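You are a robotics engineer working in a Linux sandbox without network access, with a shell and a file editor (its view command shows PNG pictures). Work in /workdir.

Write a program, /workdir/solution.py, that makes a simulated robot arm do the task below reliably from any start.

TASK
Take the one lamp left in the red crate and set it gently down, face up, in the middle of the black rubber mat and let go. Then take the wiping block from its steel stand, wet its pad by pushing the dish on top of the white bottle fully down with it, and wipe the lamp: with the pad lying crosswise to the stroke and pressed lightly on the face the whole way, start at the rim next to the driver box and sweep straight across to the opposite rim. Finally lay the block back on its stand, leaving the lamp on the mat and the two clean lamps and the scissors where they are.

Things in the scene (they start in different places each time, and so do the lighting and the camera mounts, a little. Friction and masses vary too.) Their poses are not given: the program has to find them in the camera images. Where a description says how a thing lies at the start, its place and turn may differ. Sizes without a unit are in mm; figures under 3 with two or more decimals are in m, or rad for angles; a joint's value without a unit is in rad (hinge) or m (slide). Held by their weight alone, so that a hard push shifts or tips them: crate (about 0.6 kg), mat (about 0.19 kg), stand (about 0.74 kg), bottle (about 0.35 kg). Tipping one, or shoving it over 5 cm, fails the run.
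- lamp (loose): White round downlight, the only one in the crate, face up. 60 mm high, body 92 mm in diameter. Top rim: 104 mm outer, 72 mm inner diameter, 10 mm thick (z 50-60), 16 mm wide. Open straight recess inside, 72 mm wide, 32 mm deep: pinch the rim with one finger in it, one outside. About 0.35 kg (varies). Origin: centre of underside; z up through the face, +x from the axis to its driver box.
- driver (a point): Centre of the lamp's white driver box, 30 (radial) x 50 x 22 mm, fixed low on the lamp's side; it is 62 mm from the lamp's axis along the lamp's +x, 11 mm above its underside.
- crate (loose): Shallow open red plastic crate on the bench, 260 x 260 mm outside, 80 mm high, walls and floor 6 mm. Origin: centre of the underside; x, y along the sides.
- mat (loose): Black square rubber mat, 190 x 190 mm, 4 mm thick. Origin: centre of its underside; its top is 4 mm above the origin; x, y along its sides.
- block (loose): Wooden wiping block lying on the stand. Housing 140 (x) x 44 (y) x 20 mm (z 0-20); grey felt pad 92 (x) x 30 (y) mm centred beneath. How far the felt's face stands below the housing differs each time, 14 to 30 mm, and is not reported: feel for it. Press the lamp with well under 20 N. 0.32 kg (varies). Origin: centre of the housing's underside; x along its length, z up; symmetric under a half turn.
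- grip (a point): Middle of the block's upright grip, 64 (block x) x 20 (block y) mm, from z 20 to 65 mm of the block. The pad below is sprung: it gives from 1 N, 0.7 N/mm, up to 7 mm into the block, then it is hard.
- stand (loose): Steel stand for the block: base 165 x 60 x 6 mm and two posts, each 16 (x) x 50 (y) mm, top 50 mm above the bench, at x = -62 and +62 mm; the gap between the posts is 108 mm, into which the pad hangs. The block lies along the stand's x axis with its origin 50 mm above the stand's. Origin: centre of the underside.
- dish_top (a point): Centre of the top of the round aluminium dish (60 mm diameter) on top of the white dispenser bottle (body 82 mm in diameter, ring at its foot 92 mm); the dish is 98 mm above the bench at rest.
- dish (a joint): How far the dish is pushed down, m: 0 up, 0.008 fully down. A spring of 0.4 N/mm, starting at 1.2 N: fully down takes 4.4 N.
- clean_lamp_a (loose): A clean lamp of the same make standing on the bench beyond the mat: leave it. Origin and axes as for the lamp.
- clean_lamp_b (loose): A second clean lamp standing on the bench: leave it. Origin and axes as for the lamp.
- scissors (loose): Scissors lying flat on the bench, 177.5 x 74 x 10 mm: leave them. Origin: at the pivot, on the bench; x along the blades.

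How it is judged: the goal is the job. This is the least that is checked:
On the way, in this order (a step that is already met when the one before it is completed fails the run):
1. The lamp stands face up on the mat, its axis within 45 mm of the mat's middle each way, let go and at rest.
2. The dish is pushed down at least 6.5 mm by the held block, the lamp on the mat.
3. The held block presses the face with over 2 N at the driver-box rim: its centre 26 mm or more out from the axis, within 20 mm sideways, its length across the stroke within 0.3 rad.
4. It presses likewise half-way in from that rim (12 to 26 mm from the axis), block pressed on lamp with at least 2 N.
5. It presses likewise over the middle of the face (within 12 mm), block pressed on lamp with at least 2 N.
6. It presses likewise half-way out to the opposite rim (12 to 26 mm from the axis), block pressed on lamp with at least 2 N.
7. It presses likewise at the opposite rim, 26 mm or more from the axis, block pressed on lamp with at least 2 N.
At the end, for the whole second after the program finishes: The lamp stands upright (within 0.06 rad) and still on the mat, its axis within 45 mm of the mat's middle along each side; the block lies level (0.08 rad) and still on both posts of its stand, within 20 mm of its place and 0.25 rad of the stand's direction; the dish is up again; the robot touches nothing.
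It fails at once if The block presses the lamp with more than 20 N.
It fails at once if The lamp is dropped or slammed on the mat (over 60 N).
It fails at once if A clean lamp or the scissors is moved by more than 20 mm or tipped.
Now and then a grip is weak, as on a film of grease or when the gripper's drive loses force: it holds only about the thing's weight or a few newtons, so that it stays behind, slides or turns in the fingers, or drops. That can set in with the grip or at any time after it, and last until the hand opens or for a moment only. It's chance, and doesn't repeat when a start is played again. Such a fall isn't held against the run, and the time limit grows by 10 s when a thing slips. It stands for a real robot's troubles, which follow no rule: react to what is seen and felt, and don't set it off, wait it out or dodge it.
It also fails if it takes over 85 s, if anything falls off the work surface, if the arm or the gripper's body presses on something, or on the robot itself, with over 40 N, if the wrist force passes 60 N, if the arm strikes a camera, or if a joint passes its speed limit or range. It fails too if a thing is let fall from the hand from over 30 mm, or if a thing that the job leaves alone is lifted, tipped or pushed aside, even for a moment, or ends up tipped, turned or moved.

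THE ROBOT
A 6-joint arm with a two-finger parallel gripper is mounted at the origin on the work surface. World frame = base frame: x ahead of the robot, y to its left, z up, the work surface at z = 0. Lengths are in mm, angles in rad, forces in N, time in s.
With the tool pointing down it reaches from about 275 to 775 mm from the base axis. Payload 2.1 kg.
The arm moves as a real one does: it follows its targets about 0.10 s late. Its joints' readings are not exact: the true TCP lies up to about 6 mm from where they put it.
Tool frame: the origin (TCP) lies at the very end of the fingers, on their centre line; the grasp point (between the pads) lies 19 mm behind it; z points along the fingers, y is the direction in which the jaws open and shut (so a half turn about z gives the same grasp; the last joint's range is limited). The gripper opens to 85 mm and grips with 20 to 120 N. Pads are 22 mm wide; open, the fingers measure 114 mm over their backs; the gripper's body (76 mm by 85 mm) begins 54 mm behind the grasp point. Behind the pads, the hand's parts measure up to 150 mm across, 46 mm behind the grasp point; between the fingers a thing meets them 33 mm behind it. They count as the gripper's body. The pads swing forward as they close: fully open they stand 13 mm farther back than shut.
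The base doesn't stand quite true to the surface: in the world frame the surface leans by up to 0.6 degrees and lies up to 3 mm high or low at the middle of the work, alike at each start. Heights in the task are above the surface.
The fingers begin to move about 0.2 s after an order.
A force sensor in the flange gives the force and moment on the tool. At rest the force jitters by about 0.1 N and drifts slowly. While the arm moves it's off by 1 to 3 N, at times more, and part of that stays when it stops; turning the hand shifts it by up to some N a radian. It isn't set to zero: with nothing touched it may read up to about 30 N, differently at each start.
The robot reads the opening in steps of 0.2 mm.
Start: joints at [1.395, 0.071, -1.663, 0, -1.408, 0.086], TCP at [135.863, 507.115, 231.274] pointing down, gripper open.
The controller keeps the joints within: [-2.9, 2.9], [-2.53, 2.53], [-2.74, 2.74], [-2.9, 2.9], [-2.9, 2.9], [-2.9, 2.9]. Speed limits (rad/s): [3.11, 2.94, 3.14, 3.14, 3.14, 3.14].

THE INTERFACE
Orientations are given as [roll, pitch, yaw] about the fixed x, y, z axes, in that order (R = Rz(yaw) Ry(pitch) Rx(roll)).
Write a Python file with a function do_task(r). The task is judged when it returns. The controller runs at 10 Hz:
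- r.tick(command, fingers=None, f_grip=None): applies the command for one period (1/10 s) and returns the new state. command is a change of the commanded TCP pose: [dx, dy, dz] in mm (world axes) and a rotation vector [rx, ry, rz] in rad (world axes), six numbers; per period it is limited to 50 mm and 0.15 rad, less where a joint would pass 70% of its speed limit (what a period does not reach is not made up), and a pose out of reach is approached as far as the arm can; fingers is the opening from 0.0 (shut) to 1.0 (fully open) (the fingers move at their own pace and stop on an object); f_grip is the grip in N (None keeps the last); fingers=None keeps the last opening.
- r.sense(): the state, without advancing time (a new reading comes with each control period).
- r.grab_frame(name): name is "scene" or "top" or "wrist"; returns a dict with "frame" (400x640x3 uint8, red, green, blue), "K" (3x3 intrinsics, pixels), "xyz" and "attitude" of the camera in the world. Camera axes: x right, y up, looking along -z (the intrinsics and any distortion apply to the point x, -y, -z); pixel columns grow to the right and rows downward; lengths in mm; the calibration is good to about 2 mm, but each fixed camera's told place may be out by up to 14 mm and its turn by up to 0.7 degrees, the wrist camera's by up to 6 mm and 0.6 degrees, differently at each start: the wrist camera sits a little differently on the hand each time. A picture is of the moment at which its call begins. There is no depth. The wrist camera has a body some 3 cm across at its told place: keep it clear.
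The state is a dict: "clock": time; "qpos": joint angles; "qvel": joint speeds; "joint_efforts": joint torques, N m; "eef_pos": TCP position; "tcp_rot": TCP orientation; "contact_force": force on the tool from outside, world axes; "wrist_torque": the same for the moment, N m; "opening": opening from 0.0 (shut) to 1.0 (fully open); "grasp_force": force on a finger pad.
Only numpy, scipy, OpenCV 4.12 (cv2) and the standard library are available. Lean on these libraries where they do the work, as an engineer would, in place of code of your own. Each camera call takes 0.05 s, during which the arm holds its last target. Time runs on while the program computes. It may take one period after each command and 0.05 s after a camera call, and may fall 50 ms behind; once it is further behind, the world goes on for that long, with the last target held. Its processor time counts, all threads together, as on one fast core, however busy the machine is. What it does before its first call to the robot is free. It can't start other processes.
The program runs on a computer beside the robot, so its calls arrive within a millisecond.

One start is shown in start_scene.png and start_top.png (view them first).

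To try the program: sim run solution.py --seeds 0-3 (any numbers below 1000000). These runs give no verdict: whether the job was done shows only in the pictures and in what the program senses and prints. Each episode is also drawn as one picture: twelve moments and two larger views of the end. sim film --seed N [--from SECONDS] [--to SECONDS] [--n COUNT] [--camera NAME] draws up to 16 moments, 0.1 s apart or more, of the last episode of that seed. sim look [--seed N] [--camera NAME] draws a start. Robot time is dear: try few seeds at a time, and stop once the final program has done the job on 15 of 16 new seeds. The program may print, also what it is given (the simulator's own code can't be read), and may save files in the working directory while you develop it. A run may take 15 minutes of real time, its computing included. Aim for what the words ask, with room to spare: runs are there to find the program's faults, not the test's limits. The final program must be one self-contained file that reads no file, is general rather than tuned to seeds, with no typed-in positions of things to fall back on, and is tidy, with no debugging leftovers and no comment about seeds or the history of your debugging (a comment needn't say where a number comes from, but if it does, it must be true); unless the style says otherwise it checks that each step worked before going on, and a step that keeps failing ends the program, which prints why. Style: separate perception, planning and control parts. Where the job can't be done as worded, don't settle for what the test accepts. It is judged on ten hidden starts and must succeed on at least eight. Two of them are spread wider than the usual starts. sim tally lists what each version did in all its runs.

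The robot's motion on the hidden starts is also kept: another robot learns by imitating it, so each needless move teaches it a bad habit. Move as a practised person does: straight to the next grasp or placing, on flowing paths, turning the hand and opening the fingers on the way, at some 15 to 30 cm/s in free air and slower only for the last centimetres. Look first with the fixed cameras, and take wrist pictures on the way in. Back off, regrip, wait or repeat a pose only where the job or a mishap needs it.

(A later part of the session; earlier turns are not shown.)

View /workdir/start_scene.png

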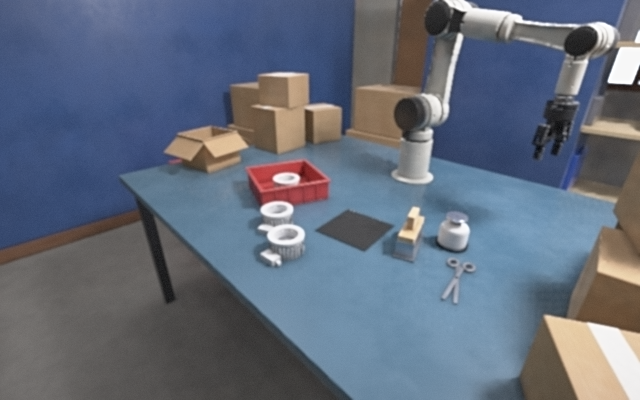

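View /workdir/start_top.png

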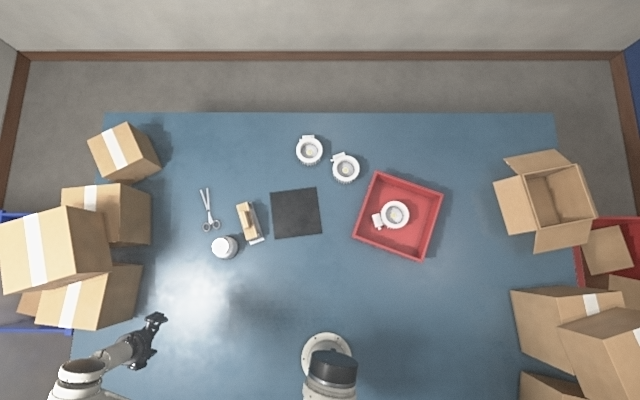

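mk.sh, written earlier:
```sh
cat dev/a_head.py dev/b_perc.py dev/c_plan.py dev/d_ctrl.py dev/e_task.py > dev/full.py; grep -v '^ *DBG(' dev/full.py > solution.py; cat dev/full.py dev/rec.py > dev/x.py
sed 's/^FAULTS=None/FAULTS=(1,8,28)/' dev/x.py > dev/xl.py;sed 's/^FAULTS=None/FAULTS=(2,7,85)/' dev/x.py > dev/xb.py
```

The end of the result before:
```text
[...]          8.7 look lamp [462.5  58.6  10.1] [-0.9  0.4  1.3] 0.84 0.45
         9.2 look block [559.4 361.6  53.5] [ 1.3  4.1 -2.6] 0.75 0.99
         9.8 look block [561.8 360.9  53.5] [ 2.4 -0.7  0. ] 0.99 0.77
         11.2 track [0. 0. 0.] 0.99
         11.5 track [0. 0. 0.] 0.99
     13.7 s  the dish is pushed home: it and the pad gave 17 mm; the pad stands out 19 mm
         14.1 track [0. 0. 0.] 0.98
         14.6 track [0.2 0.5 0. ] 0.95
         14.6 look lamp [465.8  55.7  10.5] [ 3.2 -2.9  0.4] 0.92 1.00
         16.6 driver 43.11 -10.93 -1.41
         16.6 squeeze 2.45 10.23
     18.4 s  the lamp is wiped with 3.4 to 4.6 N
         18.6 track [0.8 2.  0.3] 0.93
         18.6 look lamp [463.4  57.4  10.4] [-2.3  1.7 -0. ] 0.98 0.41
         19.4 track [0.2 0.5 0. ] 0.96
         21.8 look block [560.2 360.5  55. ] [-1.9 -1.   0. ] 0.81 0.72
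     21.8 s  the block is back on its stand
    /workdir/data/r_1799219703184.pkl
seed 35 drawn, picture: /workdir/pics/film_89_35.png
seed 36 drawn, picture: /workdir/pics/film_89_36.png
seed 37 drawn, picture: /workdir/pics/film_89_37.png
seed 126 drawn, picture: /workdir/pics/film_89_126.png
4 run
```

```bash
cd /workdir && python3 dev/tk.py data/r_1799219696911.pkl 5.5 8.2; cat dev/tk.py; grep -n "DBG" dev/full.py
```

View /workdir/pics/film_89_37.png

```text
5.50 [ 0.4  4.1 12.4] [ 0.   0.  -0.2] 0.0 [ 419.4 -318.4  120.8] [ -4.3  12.8 -15.7] 13.8 72
5.60 [ 1.2 13.2  5.6] [ 0.   0.  -0.6] 0.0 [ 419.2 -312.6  128.9] [ -4.4  11.5 -13.9] 13.8 72
5.70 [ 2.  22.3  0.9] [ 0.  0. -1.] 0.0 [ 421.1 -298.7  134.7] [ -5.6  11.7 -14. ] 13.8 72
5.80 [ 2.4 26.2  0. ] [ 0.   0.  -1.2] 0.0 [ 423.1 -276.2  136.1] [ -4.8  13.6 -15.5] 13.8 72
5.90 [ 2.4 26.4  0. ] [ 0.   0.  -1.2] 0.0 [ 425.2 -249.7  136.3] [ -5.3  14.2 -15.5] 13.6 82
6.00 [ 2.4 26.4  0. ] [ 0.   0.  -1.2] 0.0 [ 427.7 -223.1  136.6] [ -5.6  13.8 -13.6] 14.8 27
6.10 [ 2.4 26.4  0. ] [ 0.   0.  -1.2] 0.0 [ 430.2 -196.6  136.6] [ -5.7  13.9 -15.3] 13.2 84
6.20 [ 2.4 26.4  0. ] [ 0.   0.  -1.2] 0.0 [ 432.7 -170.2  136.6] [ -5.5  12.8 -14. ] 13.2 85
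6.30 [ 2.4 26.4 -0.4] [ 0.   0.  -1.2] 0.0 [ 435.2 -143.8  136.6] [ -4.5  12.6 -16.4] 13.2 85
6.45 [ 1.9 22.9 -4.3] [ 0.  0. -1.] 0.0 [ 437.8 -114.7  135.7] [ -4.2  11.1 -14.1] 13.2 85
6.55 [  0.2  11.9 -10.9] [ 0.   0.  -0.7] 0.0 [439.3 -97.3 130.3] [ -5.   13.5 -14.2] 13.2 85
6.65 [ -0.7   2.4 -16.4] [ 0.   0.  -0.3] 0.0 [439.9 -85.7 119.7] [ -3.   13.7 -13.8] 13.2 85
6.75 [ -0.2  -0.2 -18. ] [ 0.  0. -0.] 0.0 [439.3 -82.8 103.4] [ -4.9  13.6 -14.8] 13.2 85
6.85 [  0.    0.  -17.4] [0. 0. 0.] 0.0 [438.6 -82.8  85.1] [ -4.4  14.5 -13.7] 13.2 85
6.95 [  0.   0. -13.] [0. 0. 0.] 0.0 [438.  -83.   68.1] [ -3.7  12.8 -14.4] 13.2 84
7.05 [ 0.   0.  -6.9] [0. 0. 0.] 0.0 [437.6 -83.1  55.5] [ -3.2  12.4 -15.7] 13.2 84
7.15 [ 0.   0.  -1.8] [0. 0. 0.] 0.0 [437.  -83.6  49.2] [-22.3  20.5  30.6] 13.2 91
7.25 [0.  0.  2.2] [0. 0. 0.] 0.54 [437.3 -83.9  49.2] [-16.2  15.1  11.6] 13.2 86
7.35 [0. 0. 0.] [0. 0. 0.] 0.54 [438.5 -84.   49.4] [ -4.5  13.3 -13.1] 13.2 82
7.45 [0. 0. 0.] [0. 0. 0.] 0.54 [438.5 -84.   49.4] [ -4.6  12.6 -10.9] 26.5 0
7.55 [0.  0.  0.9] [0. 0. 0.] 0.54 [438.5 -84.1  49.4] [ -4.4  12.7 -11. ] 41.4 0
7.65 [0.  0.  5.6] [0. 0. 0.] 0.54 [437.4 -84.   50.4] [ -4.3  12.2 -11.7] 46.0 0
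7.75 [ 0.1  0.1 12.4] [-0. -0.  0.] 0.54 [436.5 -84.   56.4] [ -4.8  12.5 -12.2] 46.0 0
7.85 [ 3.   2.9 17.1] [-0. -0.  0.] 0.54 [437.8 -83.7  69.9] [ -4.9  13.  -12.6] 46.0 0
7.95 [ 9.5  9.2 18. ] [-0. -0.  0.] 0.54 [442.7 -80.3  87.7] [ -4.4  11.9 -11.2] 46.0 0
8.10 [16.1 15.6 18. ] [-0. -0. -0.] 0.54 [454.5 -69.2 108.4] [ -4.5  12.2 -11.6] 46.0 0
8.20 [18.9 18.3 17.9] [-0. -0. -0.] 0.54 [469.  -55.1 124.3] [ -5.7  12.1 -11.1] 46.0 0
import pickle,sys,numpy as np
np.set_printoptions(precision=1,suppress=True,linewidth=250)
d=pickle.load(open(sys.argv[1],'rb'));t0,t1=map(float,sys.argv[2:4])
for c,f,s in d['ticks']:
    if t0<=s['clock']<=t1: print('%.2f'%s['clock'],c[:3],c[3:]*57,f and round(f,2),s['eef_pos'],s['contact_force'],'%.1f %.0f'%(s['opening']*85,s['grasp_force']))
617:    DBG("lamp fit", support)
740:        DBG("track", shift * [1, 1, 57], score)
768:        DBG("edge track", (np.linalg.inv(view.tool @ np.linalg.inv(self.seen)) @ pose)[:3, 3], turn_between(view.tool @ np.linalg.inv(self.seen), pose) * 57, support)
829:        DBG("look", thing.name, pose[:3, 3], (pose - thing.pose)[:3, 3], support, thing.share_in(view))
1572:        DBG("driver", scene.votes.max(), scene.votes[np.abs(wrap(DRIVER_TURNS - scene.driver_turn)) > .6].max(), yaw_of(stroke_frame(scene)))
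1573:        DBG("squeeze", (lamp.pose @ start @ self.grip)[2, 3] - margin - arm.height, margin)
1641:                DBG("found", pose[:3, 3], tilt_of(pose) * 57, thing.share_in(view))
```

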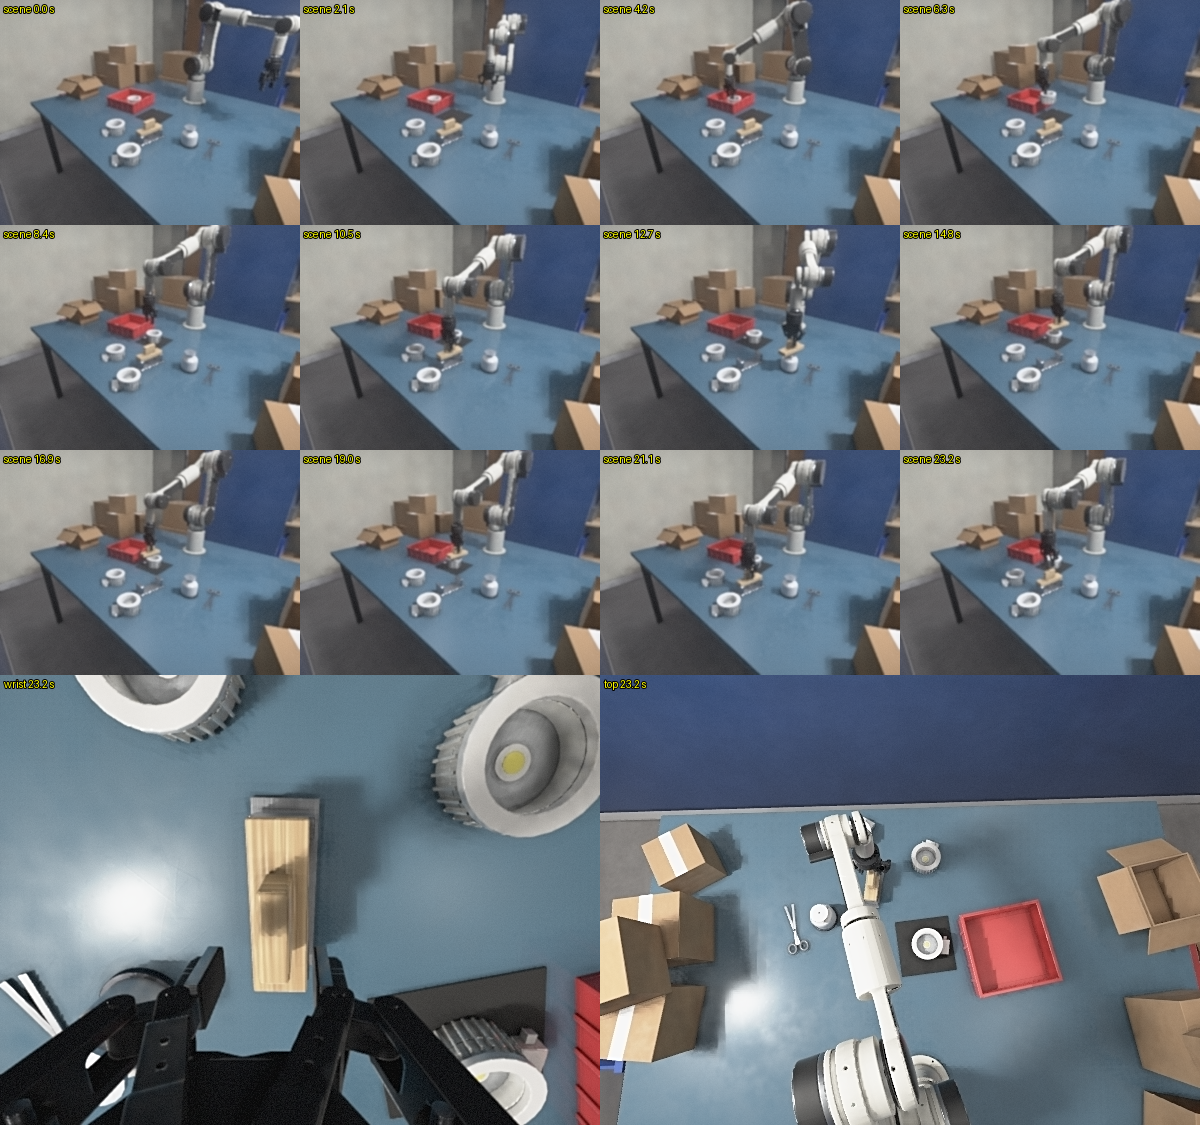

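```bash
cd /workdir && cat > dev/dips.py <<'E'
import pickle,sys,glob,numpy as np
for f in sorted(glob.glob('data/r_*.pkl')+glob.glob('data/b*/r_*.pkl')+glob.glob('data/old/r_*.pkl')):
    d=pickle.load(open(f,'rb'));T=d['ticks'];seg=[];cur=[]
    for c,fi,s in T:
        if fi==0: cur.append((s['clock'],s['opening']*85,s['grasp_force']))
        elif cur: seg.append(np.array(cur));cur=[]
    out=[]
    for a in seg:
        i=np.argmax(a[:,2]>40)
        b=a[i+2:]
        if len(b)<3: continue
        dg=np.abs(np.diff(b[:,1]));df=np.abs(np.diff(b[:,2]))
        out.append('[g%.1f F%.0f..%.0f dg%.1f df%.0f@%.1f]'%(b[0,1],b[:,2].min(),b[:,2].max(),dg.max(),df.max(),b[df.argmax()+1,0]))
    print(f[5:],*out)
E
python3 dev/dips.py
```

```text
b2/r_1799217505402.pkl [g13.8 F71..71 dg0.0 df0@5.1] [g19.1 F78..80 dg0.0 df2@20.8]
b2/r_1799217518403.pkl [g13.8 F65..85 dg0.6 df20@5.7] [g19.1 F78..80 dg0.0 df2@23.8]
b2/r_1799217557432.pkl [g13.8 F37..85 dg1.1 df47@6.0] [g19.7 F0..26 dg15.7 df26@11.3]
b2/r_1799217576147.pkl [g14.8 F0..34 dg11.3 df13@4.8] [g14.0 F44..86 dg0.9 df42@10.2] [g19.1 F78..80 dg0.0 df2@26.6]
b3/r_1799217989953.pkl [g13.6 F72..74 dg0.0 df2@7.7] [g19.1 F0..80 dg20.6 df78@14.5] [g19.1 F78..79 dg0.0 df1@23.2]
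b3/r_1799217998968.pkl [g13.6 F71..72 dg0.0 df1@7.6] [g19.1 F0..80 dg2.8 df79@14.6] [g18.9 F78..79 dg0.0 df1@27.4]
b3/r_1799218000264.pkl [g13.2 F81..84 dg0.0 df3@5.1] [g18.9 F0..81 dg2.6 df78@17.6]
b3/r_1799218003205.pkl [g13.6 F71..73 dg0.0 df1@8.3] [g19.1 F0..79 dg2.5 df78@14.0] [g19.1 F74..78 dg0.0 df2@21.4]
b3/r_1799218072124.pkl [g13.6 F69..70 dg0.0 df1@7.6] [g19.1 F0..80 dg1.7 df78@16.3] [g18.9 F78..79 dg0.0 df1@27.8]
b3/r_1799218086401.pkl [g13.6 F70..71 dg0.0 df0@7.7] [g19.1 F0..79 dg4.0 df79@13.4] [g18.9 F78..80 dg0.0 df1@21.6]
b4/r_1799218240835.pkl [g13.6 F0..90 dg12.7 df89@6.3]
b4/r_1799218298101.pkl [g13.6 F0..78 dg13.2 df78@5.4] [g13.6 F76..78 dg0.0 df2@12.5] [g19.1 F78..80 dg0.0 df2@25.6]
b4/r_1799218302344.pkl [g14.2 F0..72 dg13.2 df72@6.2] [g15.1 F73..76 dg0.0 df1@13.2] [g18.7 F78..81 dg0.0 df2@25.5]
b4/r_1799218303117.pkl [g13.8 F0..73 dg13.2 df73@5.6] [g13.8 F71..72 dg0.0 df1@12.4] [g18.9 F78..80 dg0.0 df2@25.5]
b4/r_1799218342064.pkl [g13.6 F0..72 dg12.7 df72@5.5] [g13.8 F70..71 dg0.2 df1@9.5] [g19.1 F78..80 dg0.0 df2@25.5]
b4/r_1799218367711.pkl [g13.8 F6..79 dg3.2 df72@7.3] [g18.9 F78..80 dg0.0 df2@13.2]
b5/r_1799218690130.pkl [g13.8 F71..72 dg0.0 df0@5.0] [g19.1 F0..78 dg20.6 df78@11.3]
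b5/r_1799218711469.pkl [g13.6 F73..74 dg0.0 df1@8.3] [g19.1 F0..81 dg5.9 df80@13.3] [g18.9 F78..82 dg0.2 df3@26.4]
b5/r_1799218721987.pkl [g13.6 F72..73 dg0.0 df1@5.2] [g18.9 F0..78 dg6.2 df78@11.8] [g19.1 F78..80 dg0.0 df1@28.4]
b5/r_1799218747019.pkl [g13.8 F72..72 dg0.0 df0@7.6] [g18.9 F0..78 dg13.2 df78@11.7] [g19.1 F27..86 dg0.9 df54@16.7] [g19.1 F78..79 dg0.0 df1@33.8]
b5/r_1799218769660.pkl [g13.6 F71..74 dg0.0 df3@4.8] [g19.1 F0..78 dg13.2 df78@12.1] [g19.1 F78..80 dg0.0 df1@19.3]
b5/r_1799218806737.pkl [g13.8 F85..86 dg0.0 df1@8.0] [g19.1 F0..80 dg3.8 df79@12.5] [g19.1 F78..80 dg0.0 df1@19.7]
b6/r_1799218997366.pkl [g13.6 F77..77 dg0.0 df0@7.8] [g18.9 F78..78 dg0.0 df0@11.7] [g62.4 F87..89 dg0.0 df1@25.2]
b6/r_1799219010431.pkl [g14.2 F72..75 dg0.0 df3@9.8] [g18.9 F78..78 dg0.0 df0@15.2] [g62.4 F88..88 dg0.0 df0@28.3]
b6/r_1799219015839.pkl [g14.0 F72..72 dg0.0 df0@8.9] [g18.9 F78..78 dg0.0 df0@14.3] [g19.1 F78..79 dg0.0 df1@24.0]
b6/r_1799219114806.pkl [g14.2 F73..74 dg0.0 df0@4.9] [g13.8 F72..74 dg0.0 df2@16.0] [g18.9 F78..81 dg0.0 df3@29.6]
b6/r_1799219122533.pkl [g13.8 F73..74 dg0.0 df0@5.5] [g14.0 F75..81 dg0.0 df4@15.8] [g18.9 F78..80 dg0.0 df1@27.9]
old/r_1799216546280.pkl [g13.8 F75..79 dg0.0 df2@11.4] [g19.3 F58..62 dg0.0 df2@24.5]
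old/r_1799216551761.pkl [g13.8 F72..73 dg0.0 df0@12.5] [g19.3 F59..62 dg0.0 df2@25.7]
old/r_1799216561668.pkl [g13.8 F67..69 dg0.0 df1@7.4] [g19.3 F58..60 dg0.0 df1@36.2]
old/r_1799216919000.pkl [g13.8 F70..72 dg0.0 df1@7.1] [g19.1 F68..70 dg0.0 df2@19.3]
old/r_1799216921336.pkl [g13.8 F71..72 dg0.0 df0@7.6] [g19.1 F68..70 dg0.0 df1@20.7]
old/r_1799216924993.pkl [g14.0 F69..71 dg0.0 df2@8.1] [g19.1 F68..71 dg0.0 df3@20.2]
old/r_1799216936857.pkl [g13.8 F70..72 dg0.0 df1@4.8] [g19.1 F26..77 dg0.6 df45@14.2]
r_1799219695158.pkl [g13.8 F73..74 dg0.0 df1@7.8] [g19.1 F78..80 dg0.0 df2@19.8]
r_1799219696911.pkl [g13.8 F27..91 dg1.5 df57@6.1] [g19.1 F78..80 dg0.0 df2@20.8]
r_1799219699032.pkl [g14.0 F71..73 dg0.0 df1@8.9] [g18.9 F78..81 dg0.0 df2@21.5]
r_1799219703184.pkl [g14.4 F72..74 dg0.0 df1@7.8] [g19.1 F78..80 dg0.0 df2@20.6]
```

```bash
cd /workdir && cat dev/ed.py && cat > /tmp/e10.py <<'E'
from ed import Ed
e=Ed('d_ctrl.py')
e.r("""        self.held_gap, self.wary, self.weak_ticks = None, False, 0
        self.free_forces = []
""","""        self.held_gap, self.weak_ticks, self.wary, self.slipped = None, 0, False, False
        self.free_forces = []
""")
e.r("""        self.state = self.robot.tick([*(self.target - before)[:3], *turn.as_rotvec()],
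                                     self.fingers, self.grip_force)
        self.watch_grip()

    def watch_grip(self):
        \"\"\"A lost thing is always reported; a failing grip once, while the arm is wary.\"\"\"
        if self.held_gap is None:
            return
""","""        squeeze = self.state["grasp_force"]
        self.state = self.robot.tick([*(self.target - before)[:3], *turn.as_rotvec()],
                                     self.fingers, self.grip_force)
        if self.held_gap is not None:
            self.watch_grip(abs(self.state["grasp_force"] - squeeze))

    def watch_grip(self, jolt):
        \"\"\"A lost thing is always reported; a failing grip once, while the arm is wary.\"\"\"
        if jolt > 10 and not self.slipped and self.time > self.left_contact - PERIOD:
            # The thing may hang lower now, so a descent that is under way stops short.
            self.slipped = True
            if self.time_to_go < 1.0:
                self.play([Stroke(np.clip(-self.to_go[2], 0, 7) * UP, 0.0, 2 * PERIOD)])
""")
e.r("self.held_gap, self.wary, self.weak_ticks = self.gap, True, 0","self.held_gap, self.weak_ticks, self.wary, self.slipped = self.gap, 0, True, False")
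e=Ed('e_task.py')
e.r("""        self.slipped = False
        self.pad = PAD_LONGEST
""","""        self.pad, self.mat_level = PAD_LONGEST, MAT_TOP
""")
e.r("""        if slide > 4 or turn > 0.05:
            self.slipped = True
""","""        if self.arm.slipped or slide > 3 or turn > 0.05:
            self.arm.slipped = True
""")
e.r("self.held, thing.handled, self.slipped = thing, True, False","self.held, thing.handled = thing, True")
e.r("""        in_crate = np.abs(transform(np.linalg.inv(scene.crate.pose), lamp.position)[:2]).max() < 100
        self.lamp_base = MAT_TOP + (lamp.position[2] - CRATE_WALL
                                    if in_crate and tilt_of(lamp.pose) < 0.01 else scene.bench)
""","""        in_crate = scene.lamp_is_in_crate()
        on_floor = in_crate and tilt_of(lamp.pose) < 0.01
        self.mat_level = MAT_TOP + (lamp.position[2] - CRATE_WALL if on_floor else scene.bench)
""")
e.r("""            tool = (make_pose((*scene.mat.position[:2], self.lamp_base), yaw)
                    if spot is None else spot) @ grip
            sag = (tool @ np.linalg.inv(grip))[2, 3] - transform(
                tool @ np.linalg.inv(self.grip), lamp_points(scene.driver_turn))[:, 2].min()
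            return raised(tool, max(sag, 0) + (8.0 if self.slipped or scene.lamp.pose[2, 2] < 0.99 else 4.0))
""","""            goal = spot
            if goal is None:
                goal = make_pose((*scene.mat.position[:2], self.mat_level), yaw)
            hanging = goal @ grip @ np.linalg.inv(self.grip)
            sag = goal[2, 3] - transform(hanging, lamp_points(scene.driver_turn))[:, 2].min()
            unsure = arm.slipped or tilt_of(scene.lamp.pose) > 0.14
            return raised(goal @ grip, max(sag, 0) + (UNSURE_MARGIN if unsure else MARGIN))
""")
e.r("""        self.carry(lambda: raised(rest, 8.0 if self.slipped or unsure else 3.5) @ self.grip,
""","""        self.carry(lambda: raised(rest, UNSURE_MARGIN if arm.slipped or unsure else MARGIN)
                   @ self.grip,
""")
e.r("        self.slipped = True\n        self.check_hold()","        arm.slipped = True\n        self.check_hold()")
e.r("ATTEMPTS = 5\n","MARGIN, UNSURE_MARGIN = 5.0, 9.0  # how far above its place a thing starts to feel its way down\nATTEMPTS = 5\n")
e=Ed('b_perc.py')
e.r("""    def lamp_is_placed(self):
        offset = transform(np.linalg.inv(self.mat.pose), self.lamp.position)
        return np.abs(offset[:2]).max() < 22 and abs(offset[2] - MAT_TOP) < 16 and tilt_of(self.lamp.pose) < 0.05
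""","""    def lamp_is_in_crate(self):
        offset = transform(np.linalg.inv(self.crate.pose), self.lamp.position)
        return np.abs(offset[:2]).max() < 100

    def lamp_is_placed(self):
        offset = transform(np.linalg.inv(self.mat.pose), self.lamp.position)
        return (np.abs(offset[:2]).max() < 22 and abs(offset[2] - MAT_TOP) < 16
                and tilt_of(self.lamp.pose) < 0.05)
""")
E
PYTHONPATH=dev python3 /tmp/e10.py && sh dev/mk.sh && awk 'length>100{print FILENAME":"NR": "$0}' solution.py; grep -n "self.slipped" solution.py; python3 -m pyflakes solution.py 2>&1 | head
```

```text
class Ed:
    def __init__(s,f): s.f='dev/'+f;s.s=open(s.f).read()
    def r(s,a,b):
        assert s.s.count(a)==1,(s.s.count(a),a);s.s=s.s.replace(a,b);open(s.f,'w').write(s.s)
    def between(s,a,b,new):
        i=s.s.index(a);j=s.s.index(b,i);s.s=s.s[:i]+new+s.s[j:];open(s.f,'w').write(s.s)
solution.py:428:     """Points `step` outside the top edges of the driver box, for each turn about the lamp's axis."""
solution.py:507:                                WORK_AREA.rectangles(light < share * around, MAT_SIDE, MAT_SIDE, 35)),
solution.py:568:         """The wrist camera's view from a tool pose; without an image it only tells what is in it."""
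solution.py:607:                  ((0, 1), (0.4, 6), (0.7, 10), (0.95, 12), (1.2, 12), (1.45, 12)) for k in range(count)]
solution.py:615:                   @ make_pose((0, 0, -LAMP_HEIGHT)) for k, nearer in product(range(6), (-0.03, 0.03))]
solution.py:665:             goal = view.eye + (view.back_project(centre, pose[2, 3]) - view.eye) * np.sqrt(size / area)
solution.py:674:         unlikely = max(0, bench - 6 - lowest) / 50 + (tilt_of(pose) > 2.1) + 0.06 * (tilt_of(pose) > 0.11)
solution.py:1036:     pinch = pose_from_angles(RIM_MIDDLE * heading(angle) + [0, 0, LAMP_HEIGHT - 5], (slant, 0, angle))
solution.py:1079:     return min((pose_from_angles((0, 0, 46), (roll, 0, 0)) @ make_pose((0, 0, -16), turn + np.pi / 2)
solution.py:1080:                 @ POINT_DOWN for roll in np.radians(np.arange(-65, 66, 10)) for turn in turns), key=cost)
solution.py:1414:             if sideways < 30 and arm.to_go[2] > -78 and (arm.height > arm.target[2] or not arm.strokes):
solution.py:1614:             arm.release(max(APPROACH_GAP, arm.fingers * FULL_OPENING, min(arm.gap + 20, FULL_OPENING)))
1121:        self.held_gap, self.weak_ticks, self.wary, self.slipped = None, 0, False, False
1180:        if jolt > 10 and not self.slipped and self.time > self.left_contact - PERIOD:
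1182:            self.slipped = True
1242:        self.held_gap, self.weak_ticks, self.wary, self.slipped = self.gap, 0, True, False
```

```bash
cd /workdir && cat > /tmp/e11.py <<'E'
from ed import Ed
e=Ed('b_perc.py')
e.r('''"""Points `step` outside the top edges of the driver box, for each turn about the lamp's axis."""''','''"""Points `step` outside the driver box's top edges, for each turn about the lamp's axis."""''')
e.between('''    return best_fit(top, CRATE, (make''','''def find_mat''','''    guesses = (make_pose((*xy, 0), yaw) for level in (35, 18, 8)
               for xy, yaw in WORK_AREA.rectangles(redness > level, CRATE_SIDE, CRATE_SIDE, 45))
    return best_fit(top, CRATE, guesses, "crate")


''')
e.between('''    return best_fit(top, MAT, (make''','''def find_block''','''    guesses = (make_pose((*xy, 0), yaw) for share in (0.55, 0.7, 0.4, 0.82, 0.92)
               for xy, yaw in WORK_AREA.rectangles(light < share * around, MAT_SIDE, MAT_SIDE, 35))
    return best_fit(top, MAT, guesses, "mat")


''')
e.between('''    return best_fit(top, BLOCK, (make''','''def find_round_things''','''    guesses = (make_pose((*xy, STAND_TOP), yaw) for level in (18, 32, 8)
               for xy, yaw in WORK_AREA.rectangles(warmth > level, 140, 48, 30)
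               if np.linalg.norm(xy) < FARTHEST_REACH)
    return best_fit(top, BLOCK, guesses, "wiping block")


''')
e.r("# Glare washes colours out, so each of these tries ever fainter ones.","# Glare washes colours out, so each of the next three tries several thresholds.")
e.r('''"""The wrist camera's view from a tool pose; without an image it only tells what is in it."""''','''"""The wrist camera's view from a tool pose; without an image it tells what is in sight."""''')
e.r('''        leans = [tilt * heading(2 * np.pi * k / count) for tilt, count in
                 ((0, 1), (0.4, 6), (0.7, 10), (0.95, 12), (1.2, 12), (1.45, 12)) for k in range(count)]
''','''        rings = ((0, 1), (0.4, 6), (0.7, 10), (0.95, 12), (1.2, 12), (1.45, 12))
        leans = [tilt * heading(2 * np.pi * k / n) for tilt, n in rings for k in range(n)]
''')
e.r('''                  @ make_pose((0, 0, -LAMP_HEIGHT)) for k, nearer in product(range(6), (-0.03, 0.03))]''','''                  @ make_pose((0, 0, -LAMP_HEIGHT))
                  for k, nearer in product(range(6), (-0.03, 0.03))]''')
e.r('''            goal = view.eye + (view.back_project(centre, pose[2, 3]) - view.eye) * np.sqrt(size / area)
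''','''            sight = view.back_project(centre, pose[2, 3]) - view.eye
            goal = view.eye + sight * np.sqrt(size / area)
''')
e.r('''        unlikely = max(0, bench - 6 - lowest) / 50 + (tilt_of(pose) > 2.1) + 0.06 * (tilt_of(pose) > 0.11)
''','''        tilt = tilt_of(pose)
        unlikely = max(0, bench - 6 - lowest) / 50 + (tilt > 2.1) + 0.06 * (tilt > 0.11)
''')
e=Ed('c_plan.py')
e.r('''    pinch = pose_from_angles(RIM_MIDDLE * heading(angle) + [0, 0, LAMP_HEIGHT - 5], (slant, 0, angle))
    return pinch @ make_pose((0, 0, RIM_GRIP_HEIGHT - LAMP_HEIGHT + 5), turn) @ POINT_DOWN
''','''    height = LAMP_HEIGHT - 5
    pinch = pose_from_angles(RIM_MIDDLE * heading(angle) + [0, 0, height], (slant, 0, angle))
    return pinch @ make_pose((0, 0, RIM_GRIP_HEIGHT - height), turn) @ POINT_DOWN
''')
e.between('''    return min((pose_from_angles((0, 0, 46)''','''def choose_rest''','''    grips = (pose_from_angles((0, 0, 46), (roll, 0, 0)) @ make_pose((0, 0, -16), turn + np.pi / 2)
             @ POINT_DOWN for roll in np.radians(np.arange(-65, 66, 10)) for turn in turns)
    return min(grips, key=cost)


''')
e=Ed('e_task.py')
e.r('''            if sideways < 30 and arm.to_go[2] > -78 and (arm.height > arm.target[2] or not arm.strokes):
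''','''            sinking = arm.height > arm.target[2] or not arm.strokes
            if sideways < 30 and arm.to_go[2] > -78 and sinking:
''')
e.r('''            arm.release(max(APPROACH_GAP, arm.fingers * FULL_OPENING, min(arm.gap + 20, FULL_OPENING)))
''','''            arm.release(max(arm.fingers * FULL_OPENING, gap_around(arm.gap)))
''')
e.r("arm.set_gap(min(FULL_OPENING, max(APPROACH_GAP, width + 25)))","arm.set_gap(gap_around(width))")
e.r("self.arm.release(min(FULL_OPENING, max(APPROACH_GAP, self.arm.gap + 25)))","self.arm.release(gap_around(self.arm.gap))")
e=Ed('c_plan.py')
e.r('''def rim_grip(''','''def gap_around(width):
    """The opening with which the fingers pass either side of something this wide."""
    return np.clip(width + 25, APPROACH_GAP, FULL_OPENING)


def rim_grip(''')
E
PYTHONPATH=dev python3 /tmp/e11.py && sh dev/mk.sh && awk 'length>100{print FILENAME":"NR": "$0}' solution.py; python3 - <<'E'
import re,ast,collections
s=open('/workdir/solution.py').read();t=ast.parse(s)
names=collections.Counter(re.findall(r'[A-Za-z_]\w*',s))
for n in ast.walk(t):
    if isinstance(n,(ast.FunctionDef,ast.ClassDef)) and names[n.name]<2: print('unused',n.name)
    if isinstance(n,ast.Name) and isinstance(n.ctx,ast.Store) and names[n.id]<2: print('unused',n.id)
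    if isinstance(n,ast.Attribute) and isinstance(n.ctx,ast.Store) and names[n.attr]<2: print('unused',n.attr)
    if isinstance(n,ast.FunctionDef):
        ld={x.id for x in ast.walk(n) if isinstance(x,ast.Name) and isinstance(x.ctx,ast.Load)}
        st={x.id for x in ast.walk(n) if isinstance(x,ast.Name) and isinstance(x.ctx,ast.Store)}|{a.arg for a in n.args.args}
        u=st-ld-{'_','self'}
        if u: print(n.name,u)
E
cat dev/stage.py; mv data/r_*.pkl data/b7/; sim run dev/sb.py --seeds 31-32 2>&1 | tail -150
```

```text
unused do_task

MODE='block'
def _stage(self):
    a=self.arm;g=np.random.default_rng();th=obstacles(self.scene,self.held)
    C=[np.array([x,y,0.]) for x in range(330,560,20) for y in range(-100,330,20)]
    c=max(C,key=lambda c:min(110,min(np.linalg.norm((c-f)[:2])-r for f,r,h in th))+g.random()*20)
    yaw=yaw_of(a.tool@np.linalg.inv(self.grip))+g.uniform(-.4,.4)
    if MODE=='block': p=pose_from_angles(c+[0,0,48],(g.choice([-1,1])*.85,0,yaw))
    else: p=pose_from_angles(c+[0,0,62],(0,-1.0,yaw))
    a.wary=False;self.fly(p@self.grip,90,40);a.finish();a.step();self.held.pose=levelled(p);a.release(70);self.held=None
    for i in range(5):a.step()
    raise Mishap('STAGED')
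_done=[]
def _wrap(name):
    f=getattr(Job,name)
    def h(self,*x,**k):
        if not _done: _done.append(1);_stage(self)
        return f(self,*x,**k)
    setattr(Job,name,h)
_wrap('wet_pad' if MODE=='block' else 'set_lamp_down')
seed 31: ran (41.58 s, 0.13 s of it while the program computed)
  peaks (forces smoothed over 0.04 s; joint_speed as a share of its limit): {'wrist_N': 13.33, 'joint_speed': 0.49}
  printed:
         2.9 look lamp [ 478.3 -305.4   14.9] [-13.5  -7.5   8.9] 0.91 0.79
         3.6 look lamp [ 477.4 -304.1   14.7] [-0.9  1.3 -0.2] 0.90 0.72
         5.3 edge track [ 0.4  0.  -0.5] 0.29 0.75
         6.2 edge track [ 0.5 -0.3 -0.7] 0.67 0.74
         6.2 look mat [552.3  20.1   3.7] [ 0.2 -1.4 -5. ] 0.90 0.62
      8.0 s  the lamp is on the mat
         8.5 look lamp [551.3  20.4  12.7] [-1.2  0.  -2. ] 0.83 0.48
         8.9 look block [421.  341.2  51. ] [-0.6  2.7 -7.7] 0.71 0.84
         9.6 look block [421.8 341.   51. ] [ 0.8 -0.3  0. ] 0.98 0.72
     13.6 s  block: STAGED
         16.0 found [462.3 136.4  21.7] 80.74 1.00
         16.0 look block [462.5 136.5  23. ] [0.3 0.1 1.3] 0.79 1.00
         18.1 look block [459.1 142.5  26.9] [-3.4  6.   3.9] 0.88 0.42
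         20.6 edge track [-0.1  0.1 -0.8] 1.29 1.00
         20.6 look lamp [551.8  19.   10.4] [ 0.5 -1.4 -2.3] 0.87 0.46
         21.6 edge track [-0.1  0.1 -1.1] 1.13 1.00
         24.5 look block [421.9 341.1  54.2] [0. 0. 0.] 0.00 0.00
         26.3 found [421.7 338.1  53.8] 2.85 1.00
         26.3 look block [422.1 337.5  54.2] [ 0.3 -0.6  0.4] 0.96 1.00
         26.5 look block [422.  337.6  54.2] [-0.  0.  0.] 0.96 1.00
         27.8 look block [422.6 336.8  54.2] [ 0.5 -0.8  0. ] 0.96 0.76
         29.3 track [0. 0. 0.] 0.98
         29.7 track [ 0.2 -0.5  0. ] 0.96
     31.6 s  the dish is pushed home: it and the pad gave 18 mm; the pad stands out 29 mm
         31.9 track [ 0.2 -0.5  0. ] 0.92
         32.3 track [ 0.2 -0.5  0. ] 0.93
         34.1 driver 54.41 0.04 1.86
         34.1 squeeze 1.40 10.19
     35.9 s  the lamp is wiped with 3.9 to 4.9 N
         36.2 track [-1.   3.  -0.3] 0.91
         36.2 look lamp [550.9  18.7   9.4] [-0.9 -0.3 -0.9] 0.72 0.37
         37.4 track [ 0.2 -0.5  0. ] 0.95
         40.2 look block [422.3 340.4  54.5] [ 0.4 -0.8  0. ] 0.91 0.70
     40.2 s  the block is back on its stand
    /workdir/data/r_1799219899123.pkl
seed 32: ran (40.98 s, 0.28 s of it while the program computed)
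  peaks (forces smoothed over 0.04 s; joint_speed as a share of its limit): {'wrist_N': 18.34, 'joint_speed': 0.68}
  printed:
         1.2 look mat [451.9  46.4   3.2] [  0.3 -28.7   3.2] 0.92 0.66
         3.3 look lamp [ 582.  -327.    11.4] [-1.2  1.7  1.6] 0.70 0.88
         3.9 look lamp [ 583.9 -326.4   12.5] [1.9 0.6 1.1] 0.62 1.00
         5.6 edge track [ 0.2 -0.3 -0.2] 0.68 0.63
         6.7 edge track [-0.1 -0.7 -1. ] 0.78 0.81
      9.1 s  the lamp is on the mat
         9.7 look lamp [449.5  50.8  11.2] [-2.7  3.9  2.3] 0.62 0.66
         10.6 look block [408.9 389.6  57.2] [1.  6.9 0. ] 0.74 0.64
     14.6 s  block: STAGED
         17.0 found [313.1 202.3  18.4] 85.06 1.00
         17.0 look block [313.4 202.7  18.9] [0.4 0.5 0.5] 0.91 1.00
         19.6 look block [311.2 201.9  20.9] [-2.2 -0.9  2. ] 0.95 0.56
         22.2 edge track [-0.1 -1.  -0. ] 0.76 0.90
         23.3 edge track [-0.1 -0.7  0.2] 0.56 0.92
         25.5 look block [413.6 385.4  51.9] [-1.9 -0.4 -9.7] 0.83 1.00
         25.7 look block [413.6 385.4  51.8] [ 0.  0. -0.] 0.80 1.00
         27.1 look block [411.4 389.1  51.8] [-2.3  3.7  0. ] 0.95 0.75
         28.5 track [ 0.  -0.5 -0.3] 0.98
         28.9 track [-0.2 -1.  -0.3] 0.97
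     30.7 s  the dish is pushed home: it and the pad gave 16 mm; the pad stands out 22 mm
         31.0 track [ 0.  -0.5 -0.3] 0.91
         31.4 track [ 0.  -1.  -0.7] 0.91
         31.4 look lamp [449.   47.5   9.9] [-0.5 -3.2 -1.4] 0.74 0.62
         33.0 driver 66.92 2.59 1.39
         33.0 squeeze 5.06 10.40
     34.8 s  the lamp is wiped with 3.5 to 16.3 N
         35.1 track [ 0.2 -0.5 -1. ] 0.92
         36.2 track [-0.2 -1.5 -0.7] 0.95
         39.6 look block [407.6 387.1  48.1] [-8.   1.4  0. ] 0.78 0.72
     39.6 s  the block is back on its stand
    /workdir/data/r_1799219910535.pkl
seed 31 drawn, picture: /workdir/pics/film_91_31.png
seed 32 drawn, picture: /workdir/pics/film_91_32.png
2 run
```

```bash
cd /workdir && python3 dev/tk.py data/r_1799219910535.pkl 29.3 35.3; python3 dev/ws.py data/r_1799219910535.pkl 0 45
```

```bash
cd /workdir && sim film --seed 32 --from 31.5 --to 35.5 --n 12 --camera scene
```

View /workdir/pics/b.png

```text
29.32 [ 20.8 -16.5   0.1] [-0.  0. -0.] 0.0 [503.7 317.8 175.6] [ 3.3 -2.7  5.9] 19.1 78
29.43 [ 20.7 -16.4   0. ] [-0.  0. -0.] 0.0 [524.2 301.  175.5] [ 2.2 -2.1  5.7] 19.1 78
29.52 [ 18.3 -14.5   0. ] [-0.  0. -0.] 0.0 [544.3 284.8 175.1] [ 3.6 -2.2  4.7] 19.1 78
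29.62 [11.6 -9.2 -4.5] [-0.  0. -0.] 0.0 [561.9 270.8 173.9] [ 4.5 -3.   5.8] 19.1 78
29.73 [ 4.1 -3.3 -8.9] [-0.  0. -0.] 0.0 [572.4 261.9 168.4] [ 4.5 -2.7  5.2] 19.1 78
29.82 [ 0.3 -0.2 -5.1] [-0.  0. -0.] 0.0 [575.9 259.2 160.2] [ 3.7 -2.8  4. ] 19.1 78
29.93 [ 0.   0.  -3.2] [0. 0. 0.] 0.0 [576.2 259.4 155.3] [ 3.9 -2.4  4.9] 19.1 78
30.02 [ 0.   0.  -3.2] [0. 0. 0.] 0.0 [576.4 259.7 152.8] [ 3.2 -2.2  6.5] 19.1 78
30.12 [ 0.   0.  -2.8] [0. 0. 0.] 0.0 [576.5 259.8 149.9] [ 3.6 -2.3  7.6] 19.1 78
30.23 [ 0.   0.  -2.1] [0. 0. 0.] 0.0 [576.6 259.7 146.9] [ 3.8 -2.7  7.8] 19.1 78
30.32 [ 0.   0.  -1.9] [0. 0. 0.] 0.0 [576.6 259.8 144.5] [ 4.2 -1.8  9.2] 19.1 78
30.43 [ 0.   0.  -1.1] [0. 0. 0.] 0.0 [576.6 259.8 142.7] [ 4.4 -1.2  8.9] 19.1 78
30.52 [ 0.   0.  -1.3] [0. 0. 0.] 0.0 [576.6 259.8 141.4] [ 4.  -0.9  9.7] 19.1 78
30.62 [ 0.   0.  -0.8] [0. 0. 0.] 0.0 [576.7 259.7 140.3] [ 4.7  0.  10.8] 19.1 79
30.73 [ 0.   0.  -0.8] [0. 0. 0.] 0.0 [576.7 259.6 139.4] [ 3.9  0.3 14.3] 19.1 79
30.82 [0.  0.  1.4] [0. 0. 0.] 0.0 [576.8 259.5 139.4] [ 3.   0.3 16.6] 19.1 79
30.93 [0.  0.  7.3] [0. 0. 0.] 0.0 [576.3 259.3 140.1] [ 5.1 -1.4  9.8] 19.1 79
31.02 [-0.7 -1.1 10.9] [-0. -0.  0.] 0.0 [575.5 258.4 146.3] [ 3.8 -1.   7.4] 19.1 78
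31.18 [-4.6 -6.9  7.2] [-0.  -0.   0.1] 0.0 [575.1 256.7 158.8] [ 4.6 -0.6  4.7] 19.1 78
31.27 [-10.  -15.2   1.3] [-0.  -0.   0.1] 0.0 [569.6 248.8 163.5] [ 5.4 -0.7  5. ] 19.1 78
31.38 [-13.9 -21.    0. ] [-0.  -0.   0.2] 0.0 [559.  232.9 165.2] [ 4.9 -0.8  5.4] 19.1 78
31.52 [-14.6 -22.2  -0. ] [-0.  -0.   0.2] 0.0 [544.5 209.5 167.7] [ 4.6 -0.1  4.6] 19.1 78
31.62 [-14.6 -22.4  -0.1] [-0.  -0.   0.2] 0.0 [530.9 189.8 165.9] [ 3.7 -2.   3. ] 19.1 78
31.73 [-14.7 -22.7  -0.7] [-0.  -0.   0.2] 0.0 [516.1 167.  166. ] [ 3.8 -2.   4.4] 19.1 78
31.82 [-14.7 -22.9  -5.2] [-0.  -0.   0.2] 0.0 [502.  144.4 165.3] [ 4.3 -2.   5.3] 19.1 78
31.93 [-13.4 -20.9 -11.5] [-0.  -0.   0.2] 0.0 [487.9 122.  159.7] [ 3.4 -3.4  5.1] 19.1 78
32.02 [ -8.9 -13.9 -13.1] [-0.  -0.   0.1] 0.0 [475.2 102.1 148.8] [ 3.9 -2.9  5.2] 19.1 78
32.12 [-3.5 -5.5 -8.3] [-0. -0.  0.] 0.0 [466.5  88.9 136.9] [ 4.3 -2.7  3.5] 19.1 78
32.23 [-0.4 -0.6 -3.6] [-0. -0.  0.] 0.0 [463.1  83.7 128.6] [ 3.5 -3.1  4.8] 19.1 78
32.33 [ 0.   0.  -1.5] [0. 0. 0.] 0.0 [463.   83.5 124.8] [ 3.5 -1.7  5.2] 19.1 78
32.42 [ 0.   0.  -1.5] [0. 0. 0.] 0.0 [463.1  83.7 122.6] [ 4.  -1.6  4.9] 19.1 78
32.52 [ 0.   0.  -1.5] [0. 0. 0.] 0.0 [462.9  83.8 120.9] [ 3.8 -2.   4.9] 19.1 78
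32.62 [ 0.   0.  -1.5] [0. 0. 0.] 0.0 [462.8  83.9 119.4] [ 3.6 -2.1  6.5] 19.1 78
32.73 [ 0.   0.  -0.6] [0. 0. 0.] 0.0 [462.9  83.9 118.2] [ 3.6 -1.9  7.3] 19.1 78
32.83 [ 0.   0.  -0.6] [0. 0. 0.] 0.0 [462.9  83.9 117.5] [ 3.6 -1.9  7.9] 19.1 78
32.92 [ 0.   0.  -2.7] [0. 0. 0.] 0.0 [462.9  83.9 116.5] [ 3.1 -1.8  9. ] 19.1 78
33.02 [ 0.   0.  -2.7] [0. 0. 0.] 0.0 [463.   83.9 114. ] [ 3.1 -1.2 10.1] 19.1 78
33.12 [0. 0. 0.] [0. 0. 0.] 0.0 [463.   83.9 112.1] [ 2.5 -1.1 28.6] 19.1 80
33.23 [-0.1 -0.3  2. ] [0. 0. 0.] 0.0 [463.1  83.9 112.2] [ 2.1 -1.4 24.4] 19.1 80
33.33 [-0.4 -2.   2. ] [0. 0. 0.] 0.0 [462.8  83.7 112.9] [ 5.1  0.1 11. ] 19.1 79
33.42 [-0.8 -4.4  0.4] [0. 0. 0.] 0.0 [462.2  81.5 114.5] [ 4.3 -0.2 10.2] 19.1 79
33.52 [-1.1 -6.1  0.4] [0. 0. 0.] 0.0 [461.3  76.7 115.3] [ 3.6 -0.6  8.7] 19.1 79
33.62 [-1.2 -6.4  0.1] [0. 0. 0.] 0.0 [460.1  70.2 115.7] [3.6 0.2 9.3] 19.1 79
33.73 [-1.2 -6.4  0. ] [0. 0. 0.] 0.0 [459.   63.5 116. ] [ 3.9 -0.   9.2] 19.1 79
33.83 [-1.2 -6.4 -0. ] [0. 0. 0.] 0.0 [457.8  57.1 116.1] [4.4 0.2 8.5] 19.1 79
33.92 [-1.2 -6.4 -0.1] [0. 0. 0.] 0.0 [456.6  50.7 116.1] [ 4.  -0.7  8.7] 19.1 79
34.02 [-1.2 -6.4 -0.1] [0. 0. 0.] 0.0 [455.5  44.4 116. ] [ 3.8 -0.2  9.7] 19.1 79
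34.12 [-1.2 -6.4 -0.1] [0. 0. 0.] 0.0 [454.3  38.  116. ] [ 4.1 -0.4  8.5] 19.1 79
34.23 [-1.2 -6.4 -0.1] [0. 0. 0.] 0.0 [453.1  31.7 115.9] [ 3.8 -0.8  7.9] 19.1 79
34.33 [-1.2 -6.4 -0.1] [0. 0. 0.] 0.0 [452.   25.3 115.9] [3.8 0.  9.1] 19.1 79
34.42 [-1.2 -6.3 -0.1] [0. 0. 0.] 0.0 [450.8  18.9 115.8] [ 5.  -0.1  9. ] 19.1 79
34.52 [-0.9 -5.  -0.1] [0. 0. 0.] 0.0 [449.7  12.9 115.7] [ 4.8 -0.1  9.2] 19.1 79
34.62 [-0.5 -2.7 -0. ] [0. 0. 0.] 0.0 [448.8   8.1 115.6] [ 3.8 -1.3  9.1] 19.1 79
34.73 [-0.1 -0.7 -0. ] [0. 0. 0.] 0.0 [448.4   5.7 115.6] [ 4.  -0.8  9.3] 19.1 78
34.83 [-0. -0. -0.] [0. 0. 0.] 0.0 [448.3   5.1 115.5] [ 4.2 -1.   9. ] 19.1 78
34.92 [0.  0.  1.7] [0. 0. 0.] 0.0 [448.1   5.1 115.7] [ 5.4 -1.5  8.7] 19.1 78
35.02 [-0.1  1.3  7.3] [ 0.  0. -0.] 0.0 [447.1   5.  117.6] [ 4.8 -2.9  6.2] 19.1 78
35.12 [-0.7  8.3  6.8] [ 0.  0. -0.] 0.0 [446.8   7.4 124.2] [ 3.3 -3.2  4.6] 19.1 78
35.27 [-1.6 18.1  1.2] [ 0.   0.  -0.1] 0.0 [447.4  18.7 132. ] [ 4.6 -3.1  5.6] 19.1 78
```

```text
picture: /workdir/pics/part_0_32.png
```

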